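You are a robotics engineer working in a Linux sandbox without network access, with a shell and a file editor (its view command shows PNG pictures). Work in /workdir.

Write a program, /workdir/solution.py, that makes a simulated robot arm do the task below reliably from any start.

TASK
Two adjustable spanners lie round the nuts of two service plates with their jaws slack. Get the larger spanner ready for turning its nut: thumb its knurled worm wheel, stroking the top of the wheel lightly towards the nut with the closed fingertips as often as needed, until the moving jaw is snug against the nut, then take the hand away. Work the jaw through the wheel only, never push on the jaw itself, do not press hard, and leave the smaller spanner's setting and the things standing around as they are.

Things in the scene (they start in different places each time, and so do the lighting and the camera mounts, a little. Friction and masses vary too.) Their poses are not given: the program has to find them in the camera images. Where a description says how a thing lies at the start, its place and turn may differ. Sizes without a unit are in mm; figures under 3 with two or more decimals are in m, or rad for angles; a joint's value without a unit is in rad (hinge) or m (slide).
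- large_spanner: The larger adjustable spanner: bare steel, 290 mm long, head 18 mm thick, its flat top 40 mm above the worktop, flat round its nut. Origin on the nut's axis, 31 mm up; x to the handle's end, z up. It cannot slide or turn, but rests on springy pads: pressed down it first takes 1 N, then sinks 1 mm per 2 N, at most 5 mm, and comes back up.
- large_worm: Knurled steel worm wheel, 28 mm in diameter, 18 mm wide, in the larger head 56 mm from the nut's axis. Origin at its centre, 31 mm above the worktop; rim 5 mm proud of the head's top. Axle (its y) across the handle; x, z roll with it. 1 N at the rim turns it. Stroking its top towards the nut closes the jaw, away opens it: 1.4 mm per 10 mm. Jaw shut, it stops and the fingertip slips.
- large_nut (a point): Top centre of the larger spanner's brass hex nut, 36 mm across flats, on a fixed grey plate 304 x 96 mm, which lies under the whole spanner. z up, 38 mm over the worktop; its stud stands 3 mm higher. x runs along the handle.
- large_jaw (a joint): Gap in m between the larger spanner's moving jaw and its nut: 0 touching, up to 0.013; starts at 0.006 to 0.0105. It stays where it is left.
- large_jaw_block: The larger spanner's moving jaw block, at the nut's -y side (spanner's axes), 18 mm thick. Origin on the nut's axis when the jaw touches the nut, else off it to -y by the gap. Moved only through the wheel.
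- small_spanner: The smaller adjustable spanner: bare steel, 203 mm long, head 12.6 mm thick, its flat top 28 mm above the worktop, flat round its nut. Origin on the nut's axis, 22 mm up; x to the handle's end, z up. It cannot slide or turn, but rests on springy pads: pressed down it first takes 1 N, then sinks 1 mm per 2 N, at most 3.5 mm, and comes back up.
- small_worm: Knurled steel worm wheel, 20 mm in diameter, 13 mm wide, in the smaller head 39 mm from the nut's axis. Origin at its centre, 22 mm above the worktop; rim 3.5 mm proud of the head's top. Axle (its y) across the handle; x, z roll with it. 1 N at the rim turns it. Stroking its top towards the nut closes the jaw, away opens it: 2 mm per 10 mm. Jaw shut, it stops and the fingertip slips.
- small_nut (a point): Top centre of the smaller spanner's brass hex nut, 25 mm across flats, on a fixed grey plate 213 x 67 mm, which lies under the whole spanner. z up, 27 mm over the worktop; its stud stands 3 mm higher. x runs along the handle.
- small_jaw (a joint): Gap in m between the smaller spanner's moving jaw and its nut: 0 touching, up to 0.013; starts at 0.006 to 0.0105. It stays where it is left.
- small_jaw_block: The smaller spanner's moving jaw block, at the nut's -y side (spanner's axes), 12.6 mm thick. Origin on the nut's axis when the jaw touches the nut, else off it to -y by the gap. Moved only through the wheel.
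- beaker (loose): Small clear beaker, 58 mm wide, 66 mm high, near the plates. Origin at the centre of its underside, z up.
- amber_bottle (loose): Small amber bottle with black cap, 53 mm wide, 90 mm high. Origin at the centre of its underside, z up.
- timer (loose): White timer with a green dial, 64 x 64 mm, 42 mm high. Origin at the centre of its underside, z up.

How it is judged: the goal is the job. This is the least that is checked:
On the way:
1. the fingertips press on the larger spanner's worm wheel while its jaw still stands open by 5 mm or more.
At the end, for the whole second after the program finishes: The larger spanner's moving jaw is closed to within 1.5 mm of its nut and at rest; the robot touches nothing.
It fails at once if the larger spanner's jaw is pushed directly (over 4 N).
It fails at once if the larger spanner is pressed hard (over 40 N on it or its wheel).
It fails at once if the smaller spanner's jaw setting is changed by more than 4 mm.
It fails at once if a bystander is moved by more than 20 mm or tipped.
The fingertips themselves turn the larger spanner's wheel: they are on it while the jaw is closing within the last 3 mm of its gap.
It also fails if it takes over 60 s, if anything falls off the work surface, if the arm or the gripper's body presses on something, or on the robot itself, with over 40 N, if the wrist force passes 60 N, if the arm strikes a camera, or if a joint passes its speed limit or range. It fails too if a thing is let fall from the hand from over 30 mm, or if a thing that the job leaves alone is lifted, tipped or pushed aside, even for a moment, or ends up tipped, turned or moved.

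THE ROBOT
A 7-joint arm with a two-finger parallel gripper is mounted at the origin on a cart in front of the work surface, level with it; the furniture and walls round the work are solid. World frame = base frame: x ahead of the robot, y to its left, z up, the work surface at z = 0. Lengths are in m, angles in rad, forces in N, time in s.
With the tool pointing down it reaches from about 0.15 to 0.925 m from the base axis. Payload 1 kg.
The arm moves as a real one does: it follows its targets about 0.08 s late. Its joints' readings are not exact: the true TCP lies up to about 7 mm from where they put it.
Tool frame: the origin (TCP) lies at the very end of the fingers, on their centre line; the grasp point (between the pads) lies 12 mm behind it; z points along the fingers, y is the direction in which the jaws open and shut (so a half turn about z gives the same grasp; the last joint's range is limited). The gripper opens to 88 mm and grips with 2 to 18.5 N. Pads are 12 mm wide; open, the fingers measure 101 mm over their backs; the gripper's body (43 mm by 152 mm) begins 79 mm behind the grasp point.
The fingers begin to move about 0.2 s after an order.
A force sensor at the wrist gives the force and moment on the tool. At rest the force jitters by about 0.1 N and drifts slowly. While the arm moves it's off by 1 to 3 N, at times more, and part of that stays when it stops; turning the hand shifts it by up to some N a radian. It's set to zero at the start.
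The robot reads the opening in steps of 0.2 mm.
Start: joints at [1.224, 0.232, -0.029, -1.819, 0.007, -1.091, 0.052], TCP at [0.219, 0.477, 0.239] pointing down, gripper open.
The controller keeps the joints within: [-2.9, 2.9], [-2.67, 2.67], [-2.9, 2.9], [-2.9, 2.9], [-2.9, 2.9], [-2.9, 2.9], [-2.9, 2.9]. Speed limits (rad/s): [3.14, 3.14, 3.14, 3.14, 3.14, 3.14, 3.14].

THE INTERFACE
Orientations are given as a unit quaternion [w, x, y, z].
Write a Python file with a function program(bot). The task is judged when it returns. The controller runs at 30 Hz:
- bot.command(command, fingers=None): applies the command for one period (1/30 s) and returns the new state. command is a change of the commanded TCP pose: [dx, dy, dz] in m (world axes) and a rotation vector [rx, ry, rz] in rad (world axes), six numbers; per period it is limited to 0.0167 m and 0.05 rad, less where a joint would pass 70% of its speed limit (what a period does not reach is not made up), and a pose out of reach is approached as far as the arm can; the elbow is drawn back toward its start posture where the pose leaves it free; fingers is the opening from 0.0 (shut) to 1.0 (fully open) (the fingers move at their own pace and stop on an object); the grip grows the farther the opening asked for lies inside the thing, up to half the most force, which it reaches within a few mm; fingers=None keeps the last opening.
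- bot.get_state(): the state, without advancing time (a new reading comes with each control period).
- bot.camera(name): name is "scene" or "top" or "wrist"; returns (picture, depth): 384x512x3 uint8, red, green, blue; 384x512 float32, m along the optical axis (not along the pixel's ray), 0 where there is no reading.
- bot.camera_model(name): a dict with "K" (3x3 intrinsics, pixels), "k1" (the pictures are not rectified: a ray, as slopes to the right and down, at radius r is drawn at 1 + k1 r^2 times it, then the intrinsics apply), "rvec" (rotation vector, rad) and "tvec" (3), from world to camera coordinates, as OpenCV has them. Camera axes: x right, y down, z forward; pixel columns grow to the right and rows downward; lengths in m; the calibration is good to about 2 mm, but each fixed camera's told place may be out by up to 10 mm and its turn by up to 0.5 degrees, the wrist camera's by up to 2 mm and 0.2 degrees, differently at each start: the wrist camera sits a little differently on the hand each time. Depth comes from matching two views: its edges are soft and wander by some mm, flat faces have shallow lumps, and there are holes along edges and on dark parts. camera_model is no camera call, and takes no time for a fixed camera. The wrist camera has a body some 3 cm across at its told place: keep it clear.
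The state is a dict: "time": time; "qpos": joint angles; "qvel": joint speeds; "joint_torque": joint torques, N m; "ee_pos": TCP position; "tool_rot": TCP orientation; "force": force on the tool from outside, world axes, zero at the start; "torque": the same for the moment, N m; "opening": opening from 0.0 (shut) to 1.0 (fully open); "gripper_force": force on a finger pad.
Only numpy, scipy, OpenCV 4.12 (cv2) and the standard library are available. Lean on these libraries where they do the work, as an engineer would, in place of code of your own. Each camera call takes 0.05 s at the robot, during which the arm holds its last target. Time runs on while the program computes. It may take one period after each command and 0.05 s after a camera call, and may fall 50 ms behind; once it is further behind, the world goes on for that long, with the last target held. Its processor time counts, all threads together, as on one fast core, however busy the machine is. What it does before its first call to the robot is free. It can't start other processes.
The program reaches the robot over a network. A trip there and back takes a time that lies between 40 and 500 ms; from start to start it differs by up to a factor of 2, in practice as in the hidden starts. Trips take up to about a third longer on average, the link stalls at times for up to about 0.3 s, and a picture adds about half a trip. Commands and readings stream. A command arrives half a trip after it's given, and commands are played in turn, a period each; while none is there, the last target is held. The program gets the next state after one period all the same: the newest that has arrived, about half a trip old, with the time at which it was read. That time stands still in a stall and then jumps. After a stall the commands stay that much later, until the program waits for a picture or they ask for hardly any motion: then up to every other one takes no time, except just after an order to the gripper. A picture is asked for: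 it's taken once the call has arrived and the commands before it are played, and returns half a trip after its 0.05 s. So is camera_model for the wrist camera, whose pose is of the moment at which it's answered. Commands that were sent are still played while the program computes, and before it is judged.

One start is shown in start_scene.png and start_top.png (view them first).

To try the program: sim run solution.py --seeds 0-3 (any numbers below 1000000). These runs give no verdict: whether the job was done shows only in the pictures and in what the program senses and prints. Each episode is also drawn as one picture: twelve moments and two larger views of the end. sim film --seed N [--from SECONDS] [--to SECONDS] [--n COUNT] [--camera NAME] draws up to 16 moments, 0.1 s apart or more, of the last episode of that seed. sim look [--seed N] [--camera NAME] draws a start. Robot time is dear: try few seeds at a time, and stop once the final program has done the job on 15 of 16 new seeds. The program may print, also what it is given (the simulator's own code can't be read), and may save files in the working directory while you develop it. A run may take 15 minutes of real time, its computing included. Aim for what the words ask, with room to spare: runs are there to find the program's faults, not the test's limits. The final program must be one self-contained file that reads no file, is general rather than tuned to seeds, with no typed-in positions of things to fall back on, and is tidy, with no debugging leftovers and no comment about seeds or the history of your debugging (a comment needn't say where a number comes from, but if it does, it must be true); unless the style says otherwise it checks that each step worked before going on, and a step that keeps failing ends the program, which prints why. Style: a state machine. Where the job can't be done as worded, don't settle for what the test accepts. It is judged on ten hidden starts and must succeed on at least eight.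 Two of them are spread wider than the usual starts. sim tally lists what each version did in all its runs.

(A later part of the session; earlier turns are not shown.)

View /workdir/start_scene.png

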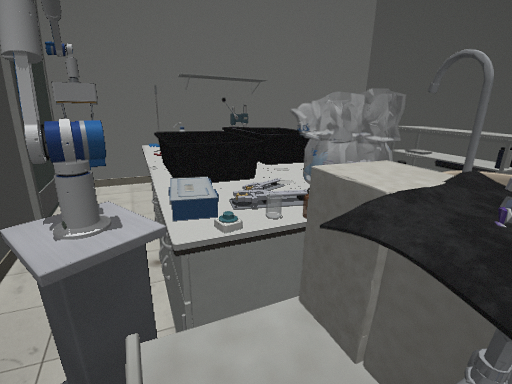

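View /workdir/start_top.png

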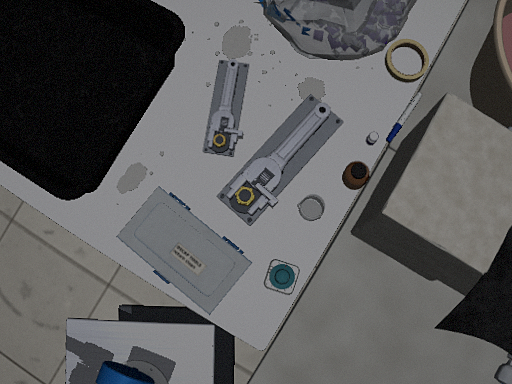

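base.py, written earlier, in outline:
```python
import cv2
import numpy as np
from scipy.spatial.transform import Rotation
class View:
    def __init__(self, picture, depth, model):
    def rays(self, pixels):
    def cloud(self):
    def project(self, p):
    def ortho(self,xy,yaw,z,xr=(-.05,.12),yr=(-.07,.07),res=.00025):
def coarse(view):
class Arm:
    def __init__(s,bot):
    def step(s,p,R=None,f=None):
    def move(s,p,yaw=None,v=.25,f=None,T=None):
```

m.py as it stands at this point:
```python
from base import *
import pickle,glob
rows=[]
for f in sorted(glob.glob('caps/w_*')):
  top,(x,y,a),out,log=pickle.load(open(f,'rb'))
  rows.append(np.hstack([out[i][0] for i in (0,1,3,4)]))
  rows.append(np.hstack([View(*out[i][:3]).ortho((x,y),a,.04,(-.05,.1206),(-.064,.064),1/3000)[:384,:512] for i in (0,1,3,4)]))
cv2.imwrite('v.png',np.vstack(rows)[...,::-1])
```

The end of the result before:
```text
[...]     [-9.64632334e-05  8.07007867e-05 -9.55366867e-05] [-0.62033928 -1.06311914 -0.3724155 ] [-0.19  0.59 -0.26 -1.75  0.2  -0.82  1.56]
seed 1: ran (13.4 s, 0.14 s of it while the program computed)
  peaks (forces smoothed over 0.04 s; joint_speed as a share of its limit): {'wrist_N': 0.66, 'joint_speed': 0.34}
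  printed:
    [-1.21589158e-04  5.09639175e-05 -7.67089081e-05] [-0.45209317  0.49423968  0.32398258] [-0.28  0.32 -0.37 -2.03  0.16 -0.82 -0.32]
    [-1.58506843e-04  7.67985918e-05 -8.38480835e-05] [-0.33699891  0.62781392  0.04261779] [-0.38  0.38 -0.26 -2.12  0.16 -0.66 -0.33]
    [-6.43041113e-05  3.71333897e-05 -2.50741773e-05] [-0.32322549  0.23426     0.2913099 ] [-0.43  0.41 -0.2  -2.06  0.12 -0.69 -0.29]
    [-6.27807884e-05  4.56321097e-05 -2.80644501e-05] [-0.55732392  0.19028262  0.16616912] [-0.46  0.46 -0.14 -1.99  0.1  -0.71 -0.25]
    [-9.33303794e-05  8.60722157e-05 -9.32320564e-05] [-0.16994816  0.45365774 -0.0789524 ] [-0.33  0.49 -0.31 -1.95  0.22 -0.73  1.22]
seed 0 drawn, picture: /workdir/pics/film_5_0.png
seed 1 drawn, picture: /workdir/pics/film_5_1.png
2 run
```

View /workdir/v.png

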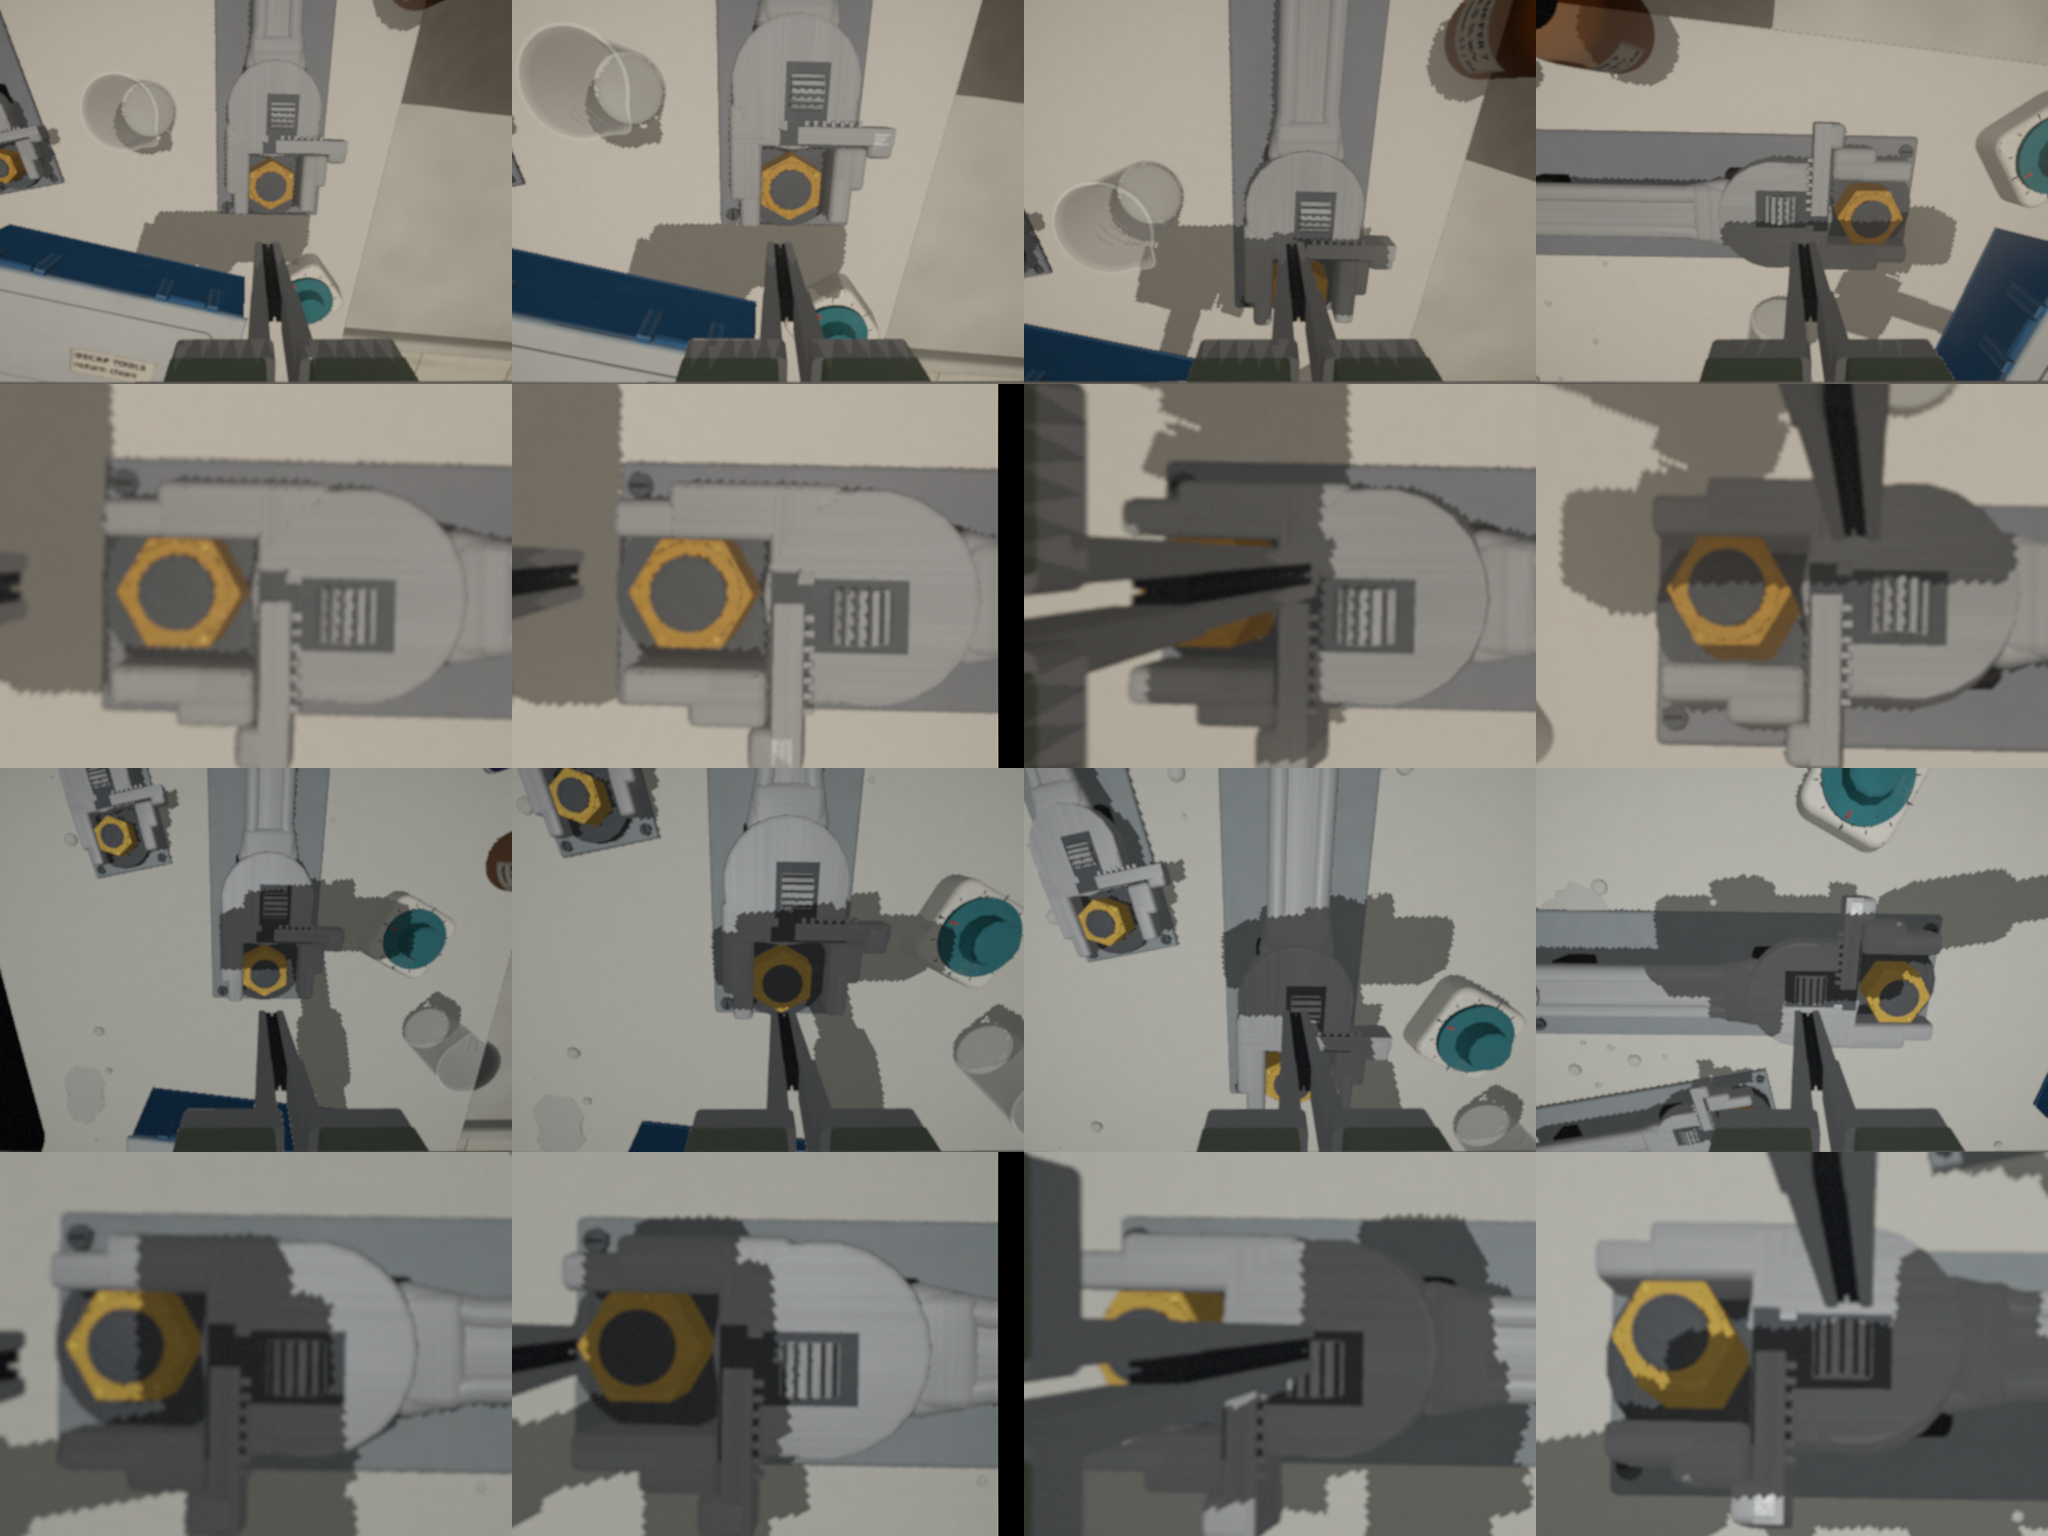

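```bash
cd /workdir; cat > m.py <<'E'
from base import *
import pickle,glob
from scipy.interpolate import griddata
rows=[]
for f in sorted(glob.glob('caps/w_*')):
  top,(x,y,a),out,log=pickle.load(open(f,'rb'))
  r=[]
  V=View(*out[2 if len(rows)==0 else 1][:3]); V=View(*out[1][:3])
  xr=(-.045,.115);yr=(-.07,.05);res=1/6000
  im=V.ortho((x,y),a,.04,xr,yr,res)
  P,_=V.cloud(); c,s=np.cos(a),np.sin(a); L=(P[:,:2]-(x,y))@np.array([[c,-s],[s,c]])
  k=(np.abs(L)<.15).all(1)
  X,Y=np.meshgrid(np.arange(*xr,res),np.arange(*yr,res)[::-1])
  Z=griddata(L[k],P[k,2],(X,Y),'nearest')
  z=cv2.applyColorMap(np.clip((Z-.025)/.025*255,0,255).astype('u1'),cv2.COLORMAP_TURBO)[...,::-1]
  im=((im/255.)**.7*255).astype('u1')
  rows.append(np.hstack([im,z]))
  for o in out:
    V=View(*o[:3]);P,_=V.cloud();L=(P[:,:2]-(x,y))@np.array([[c,-s],[s,c]])
    k=(abs(L[:,0]-.07)<.015)&(abs(L[:,1]-.015)<.008)
    k2=(abs(P[:,2])<.012)
    print(np.median(P[k,2]),np.median(P[k2,2]),V.centre[2])
cv2.imwrite('v.png',np.vstack(rows)[...,::-1])
E
python3 m.py
```

View /workdir/v.png

View /workdir/pics/film_5_0.png

```text
0.04449114867081938 0.004522002945304998 0.2776416689668527
0.04463898516546075 0.0044364254903605654 0.21765304656034304
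0.04495047017165982 0.004912487334589544 0.21756822893808098
0.1508900854051236 0.005259871898960891 0.21256552106844978
0.045194150134841904 0.005265822109715421 0.2176361681654503
0.04653252236989064 0.006451515132455732 0.2776113428889156
0.046460304150634235 0.006256673655971837 0.21763119313075496
0.04677671908186594 0.0066816280344692836 0.21753122616690138
0.15206262929145126 0.006914227466925965 0.2125303851985119
0.04698533350451013 0.00650067958736078 0.21762938848308738
```

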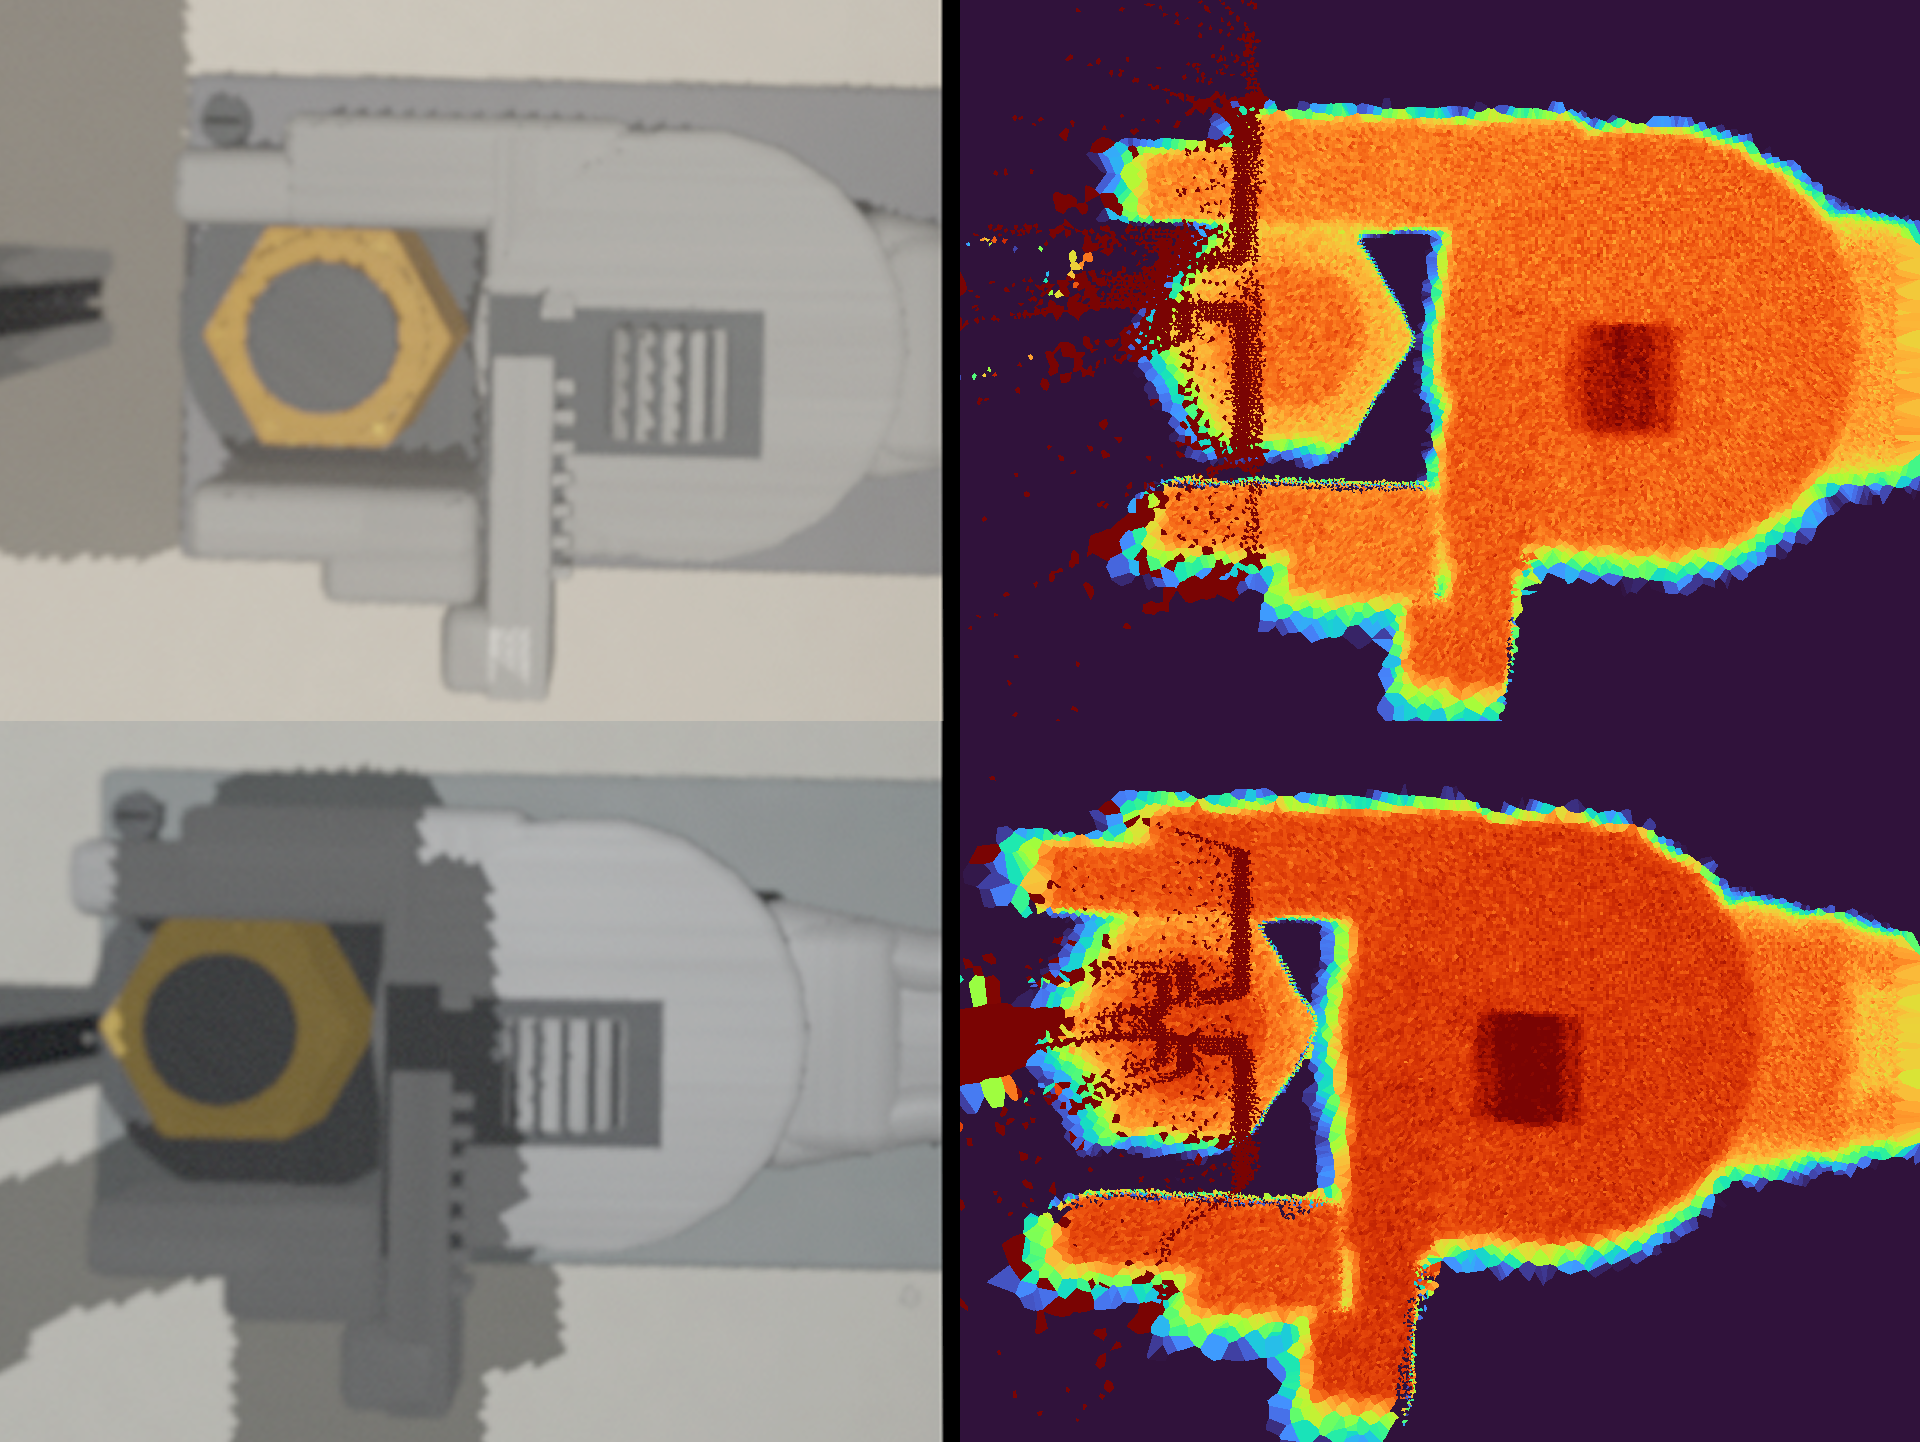

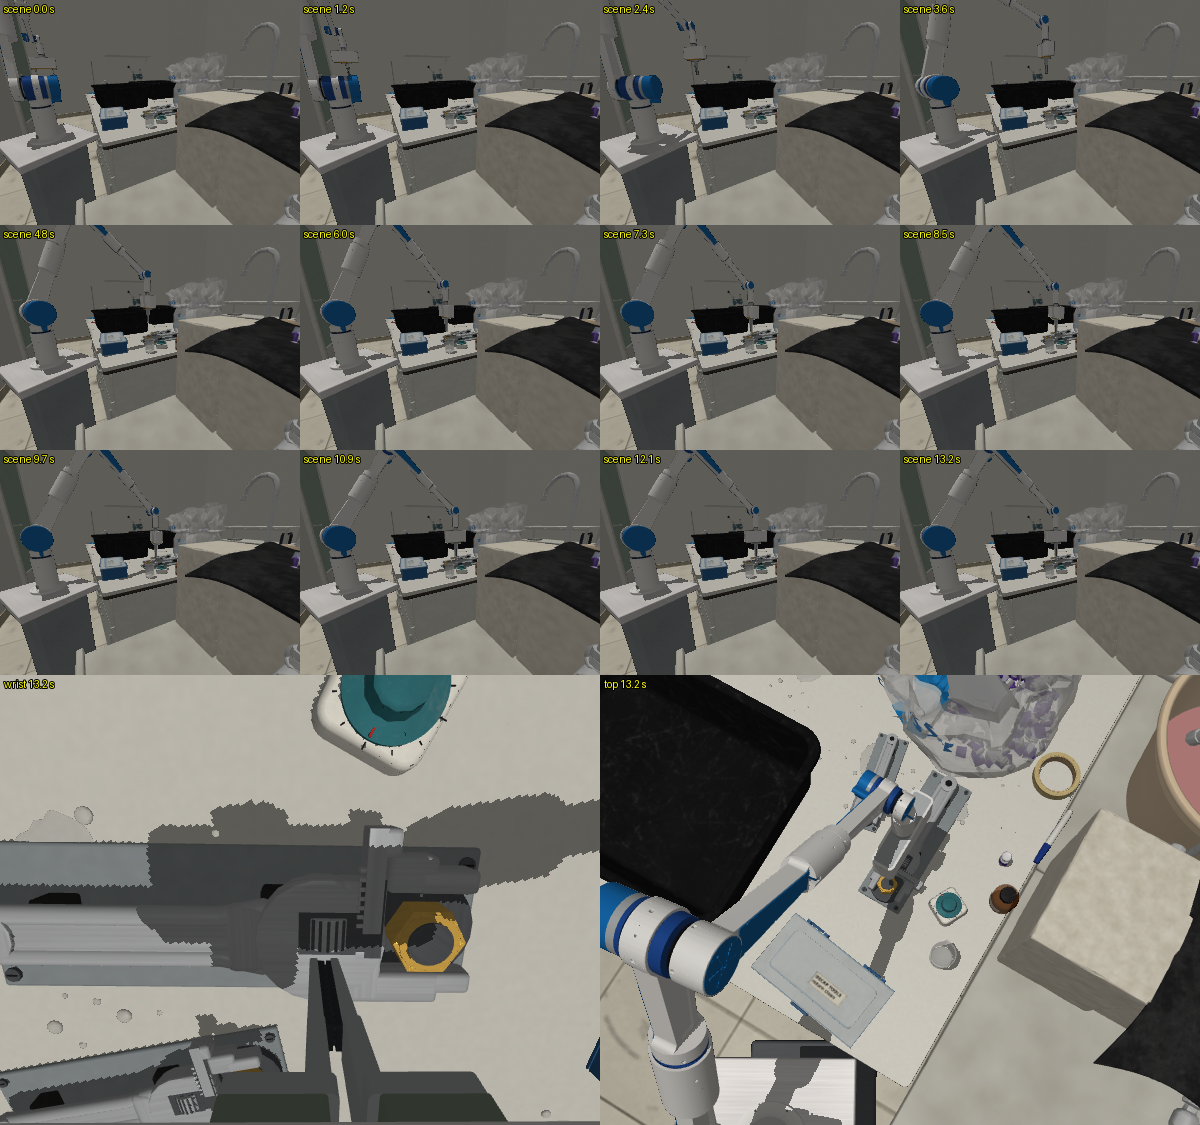

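```bash
cd /workdir; cat > solution.py <<'E'
"""Close the larger adjustable spanner's jaw by thumbing its worm wheel.

Spanner axes: origin on the nut's axis, x along the handle, z up; the moving
jaw is on the -y side.  Lengths are in m, angles in rad, forces in N.
"""
from dataclasses import dataclass

import cv2
import numpy as np
from scipy import ndimage
from scipy.spatial.transform import Rotation

PERIOD = 1 / 30

# The larger spanner.
HEAD_HEIGHT = 0.040
NUT_HEIGHT = 0.038
WHEEL = np.array([0.056, -0.007])
WHEEL_PROUD = 0.005


class StepFailed(Exception):
    """A step did not have the effect it should have had."""


# ------------------------------------------------------------------ geometry

@dataclass
class Frame:
    """The spanner's axes in the world, with z = 0 on the top of its head."""
    origin: np.ndarray
    yaw: float

    @property
    def axes(self):
        return Rotation.from_euler("z", self.yaw).as_matrix()

    def to_world(self, points):
        return self.origin + np.asarray(points) @ self.axes.T

    def to_local(self, points):
        return (np.asarray(points) - self.origin) @ self.axes


class View:
    """One colour and depth picture with the camera model that goes with it."""

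    def __init__(self, picture, depth, model):
        self.picture = picture
        self.K = np.asarray(model["K"], float)
        self.distortion = np.array([model["k1"], 0.0, 0.0, 0.0])
        self.rvec = np.asarray(model["rvec"], float)
        self.tvec = np.asarray(model["tvec"], float)
        self.R = cv2.Rodrigues(self.rvec)[0]
        self.centre = -self.R.T @ self.tvec
        rows, cols = np.nonzero(depth > 0)
        self.cloud = self.centre + self.rays(np.column_stack([cols, rows])) * depth[rows, cols, None]

    def rays(self, pixels):
        slopes = cv2.undistortPoints(np.asarray(pixels, float).reshape(-1, 1, 2), self.K, self.distortion)
        return cv2.convertPointsToHomogeneous(slopes).reshape(-1, 3) @ self.R

    def on_plane(self, pixels, z):
        rays = self.rays(pixels)
        return self.centre + rays * ((z - self.centre[2]) / rays[:, 2:])

    def sample(self, points):
        """Colours at a 2-D grid of world points."""
        pixels = cv2.projectPoints(points.reshape(-1, 3), self.rvec, self.tvec, self.K, self.distortion)[0]
        pixels = pixels.reshape(*points.shape[:2], 2).astype(np.float32)
        return cv2.remap(self.picture.astype(np.float32), pixels, None, cv2.INTER_LINEAR)

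    def brass_mask(self):
        hsv = cv2.cvtColor(cv2.GaussianBlur(self.picture, (3, 3), 0.6), cv2.COLOR_RGB2HSV)
        return cv2.inRange(hsv, (10, 85, 30), (35, 255, 255))


def inside(points, x, y):
    """Which points lie within the x and y ranges."""
    return (points[:, 0] > x[0]) & (points[:, 0] < x[1]) & (points[:, 1] > y[0]) & (points[:, 1] < y[1])


def enclosing_circle(points):
    centre, radius = cv2.minEnclosingCircle(points[:, :2].astype(np.float32) * 1000)
    return np.array(centre) / 1000, radius / 1000


# ---------------------------------------------------------------- perception

def handle_direction(points):
    """Best direction for a long raised handle among points centred on a nut, and its score (1 at best)."""
    radius = np.hypot(points[:, 0], points[:, 1])
    points = points[(radius > 0.04) & (radius < 0.23)]
    raised = np.clip(1 - np.abs(points[:, 2]) / 0.03, 0, 1)
    best = (0.0, 0.0)
    for yaw in np.radians(np.arange(-180, 180, 2)):
        along = points[:, :2] @ (np.cos(yaw), np.sin(yaw))
        across = np.abs(points[:, :2] @ (-np.sin(yaw), np.cos(yaw)))
        handle = (along > 0) & (across < 0.010)
        beside = (along > 0.12) & (across > 0.025) & (across < 0.040)
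        if min(handle.sum(), beside.sum()) > 100:
            best = max(best, (raised[handle].mean() - raised[beside].mean(), yaw))
    return best


def find_spanner(view):
    """The larger spanner's rough frame from the top camera: a big brass nut with a long handle."""
    found = []
    for contour in cv2.findContours(view.brass_mask(), cv2.RETR_LIST, cv2.CHAIN_APPROX_NONE)[0]:
        if len(contour) < 20:
            continue
        centre, radius = enclosing_circle(view.on_plane(contour, NUT_HEIGHT))
        if not 0.0175 < radius < 0.026:
            continue
        on_nut = np.linalg.norm(view.cloud[:, :2] - centre, axis=1) < 0.018
        if on_nut.sum() < 30:
            continue
        height = np.median(view.cloud[on_nut, 2])
        if abs(height - NUT_HEIGHT) < 0.022:
            score, yaw = handle_direction(view.cloud - (*centre, height))
            found.append((score, Frame(np.array([*centre, HEAD_HEIGHT]), yaw)))
    print([(round(s,2),f) for s,f in found])
    score, frame = max(found, key=lambda item: item[0], default=(0, None))
    if score < 0.3:
        raise StepFailed("no large spanner in the top picture")
    return frame


def refine_spanner(view, rough):
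    """The spanner's frame from the wrist camera, by its nut's stud and the bump of its wheel."""
    local = rough.to_local(view.cloud)
    head = local[inside(local, (0.03, 0.09), (-0.03, 0.03)) & (np.abs(local[:, 2]) < 0.018)]
    if len(head) < 500:
        raise StepFailed("the spanner's head is not in the wrist picture")
    top = rough.origin[2] + np.median(head[:, 2])

    contours, links = cv2.findContours(view.brass_mask(), cv2.RETR_CCOMP, cv2.CHAIN_APPROX_NONE)
    holes = [c for i, c in enumerate(contours) if links[0, i, 3] >= 0 and len(c) > 40]
    circles = [enclosing_circle(view.on_plane(hole, top)) for hole in holes]
    studs = [c for c, r in circles if 0.011 < r < 0.016 and np.linalg.norm(c - rough.origin[:2]) < 0.035]
    if len(studs) != 1:
        raise StepFailed("the large nut is not in the wrist picture")
    frame = Frame(np.array([*studs[0], top]), rough.yaw)

    local = frame.to_local(view.cloud)
    bump = local[inside(local, (0.040, 0.072), (-0.028, 0.014)) & (np.abs(local[:, 2] - WHEEL_PROUD) < 0.003)]
    if len(bump) < 100:
        raise StepFailed("the worm wheel is not in the wrist picture")
    wheel = np.median(bump[:, :2], axis=0)
    print(len(bump), wheel, [r for c,r in circles])
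    if abs(np.linalg.norm(wheel) - np.linalg.norm(WHEEL)) > 0.004:
        raise StepFailed("the worm wheel is not where it belongs beside the nut")
    frame.yaw += np.arctan2(wheel[1], wheel[0]) - np.arctan2(WHEEL[1], WHEEL[0])
    return frame
E
cat > m.py <<'E'
from solution import *
import pickle,glob,time
for f in sorted(glob.glob('caps/cap*')):
  d=pickle.load(open(f,'rb')); t=time.time()
  find_spanner(View(*d['top'][0],d['top'][1])); print(time.time()-t)
rows=[]
for f in sorted(glob.glob('caps/w_*')):
  top,(x,y,a),out,log=pickle.load(open(f,'rb'))
  r=find_spanner(View(*top)); row=[]
  for o in out[:2]:
    V=View(*o[:3])
    try: F=refine_spanner(V,r); print(F)
    except StepFailed as e: print(e); F=r
    X,Y=np.meshgrid(np.arange(-.03,.1,.0002),np.arange(-.07,.04,.0002)[::-1])
    im=V.sample(F.to_world(np.dstack([X,Y,X*0]))).astype('u1')
    for k in range(0,650,50): im[::4,k]=(255,0,0)
    for k in range(0,550,50): im[k,::4]=(255,0,0)
    row.append(im)
  rows.append(np.hstack(row))
cv2.imwrite('v.png',np.vstack(rows)[...,::-1])
E
python3 m.py
rm pics/look*; for s in $(seq 10 33); do sim look --seed $s --camera top >/dev/null; done; python3 -c "
import cv2,glob,numpy as np
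I=[cv2.imread(f)[20:300,90:430] for f in sorted(glob.glob('pics/look*'))]
cv2.imwrite('v2.png',np.vstack([np.hstack(I[i:i+6]) for i in range(0,24,6)]))"
```

View /workdir/v.png

View /workdir/v2.png

```text
[(np.float64(0.87), Frame(origin=array([ 0.36101666, -0.28383386,  0.04      ]), yaw=np.float64(-0.4188790204786391)))]
0.09148812294006348
[(np.float64(0.83), Frame(origin=array([ 0.58699261, -0.16847485,  0.04      ]), yaw=np.float64(-0.9773843811168246)))]
0.06319904327392578
[(np.float64(0.85), Frame(origin=array([ 0.49635077, -0.21990636,  0.04      ]), yaw=np.float64(-0.5235987755982988)))]
0.06734991073608398
[(np.float64(0.87), Frame(origin=array([ 0.36101666, -0.28383386,  0.04      ]), yaw=np.float64(-0.4188790204786391)))]
521 [ 0.05619596 -0.00684461] [0.012831342697143555]
Frame(origin=array([ 0.36807227, -0.29297644,  0.04451831]), yaw=np.float64(-0.4157260601784421))
1037 [ 0.05581236 -0.00721388] [0.012804883003234863]
Frame(origin=array([ 0.36812415, -0.29312656,  0.04469977]), yaw=np.float64(-0.4230637086469934))
[(np.float64(0.85), Frame(origin=array([ 0.49635077, -0.21990636,  0.04      ]), yaw=np.float64(-0.5235987755982988)))]
461 [ 0.05604867 -0.00667886] [0.012703700065612793, 0.008524104118347168]
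Frame(origin=array([ 0.49149573, -0.21656761,  0.04661771]), yaw=np.float64(-0.5178463857599742))
922 [ 0.05570323 -0.00651132] [0.012627655982971192, 0.00847969150543213]
Frame(origin=array([ 0.49149832, -0.2166765 ,  0.0464752 ]), yaw=np.float64(-0.515608762358597))
```

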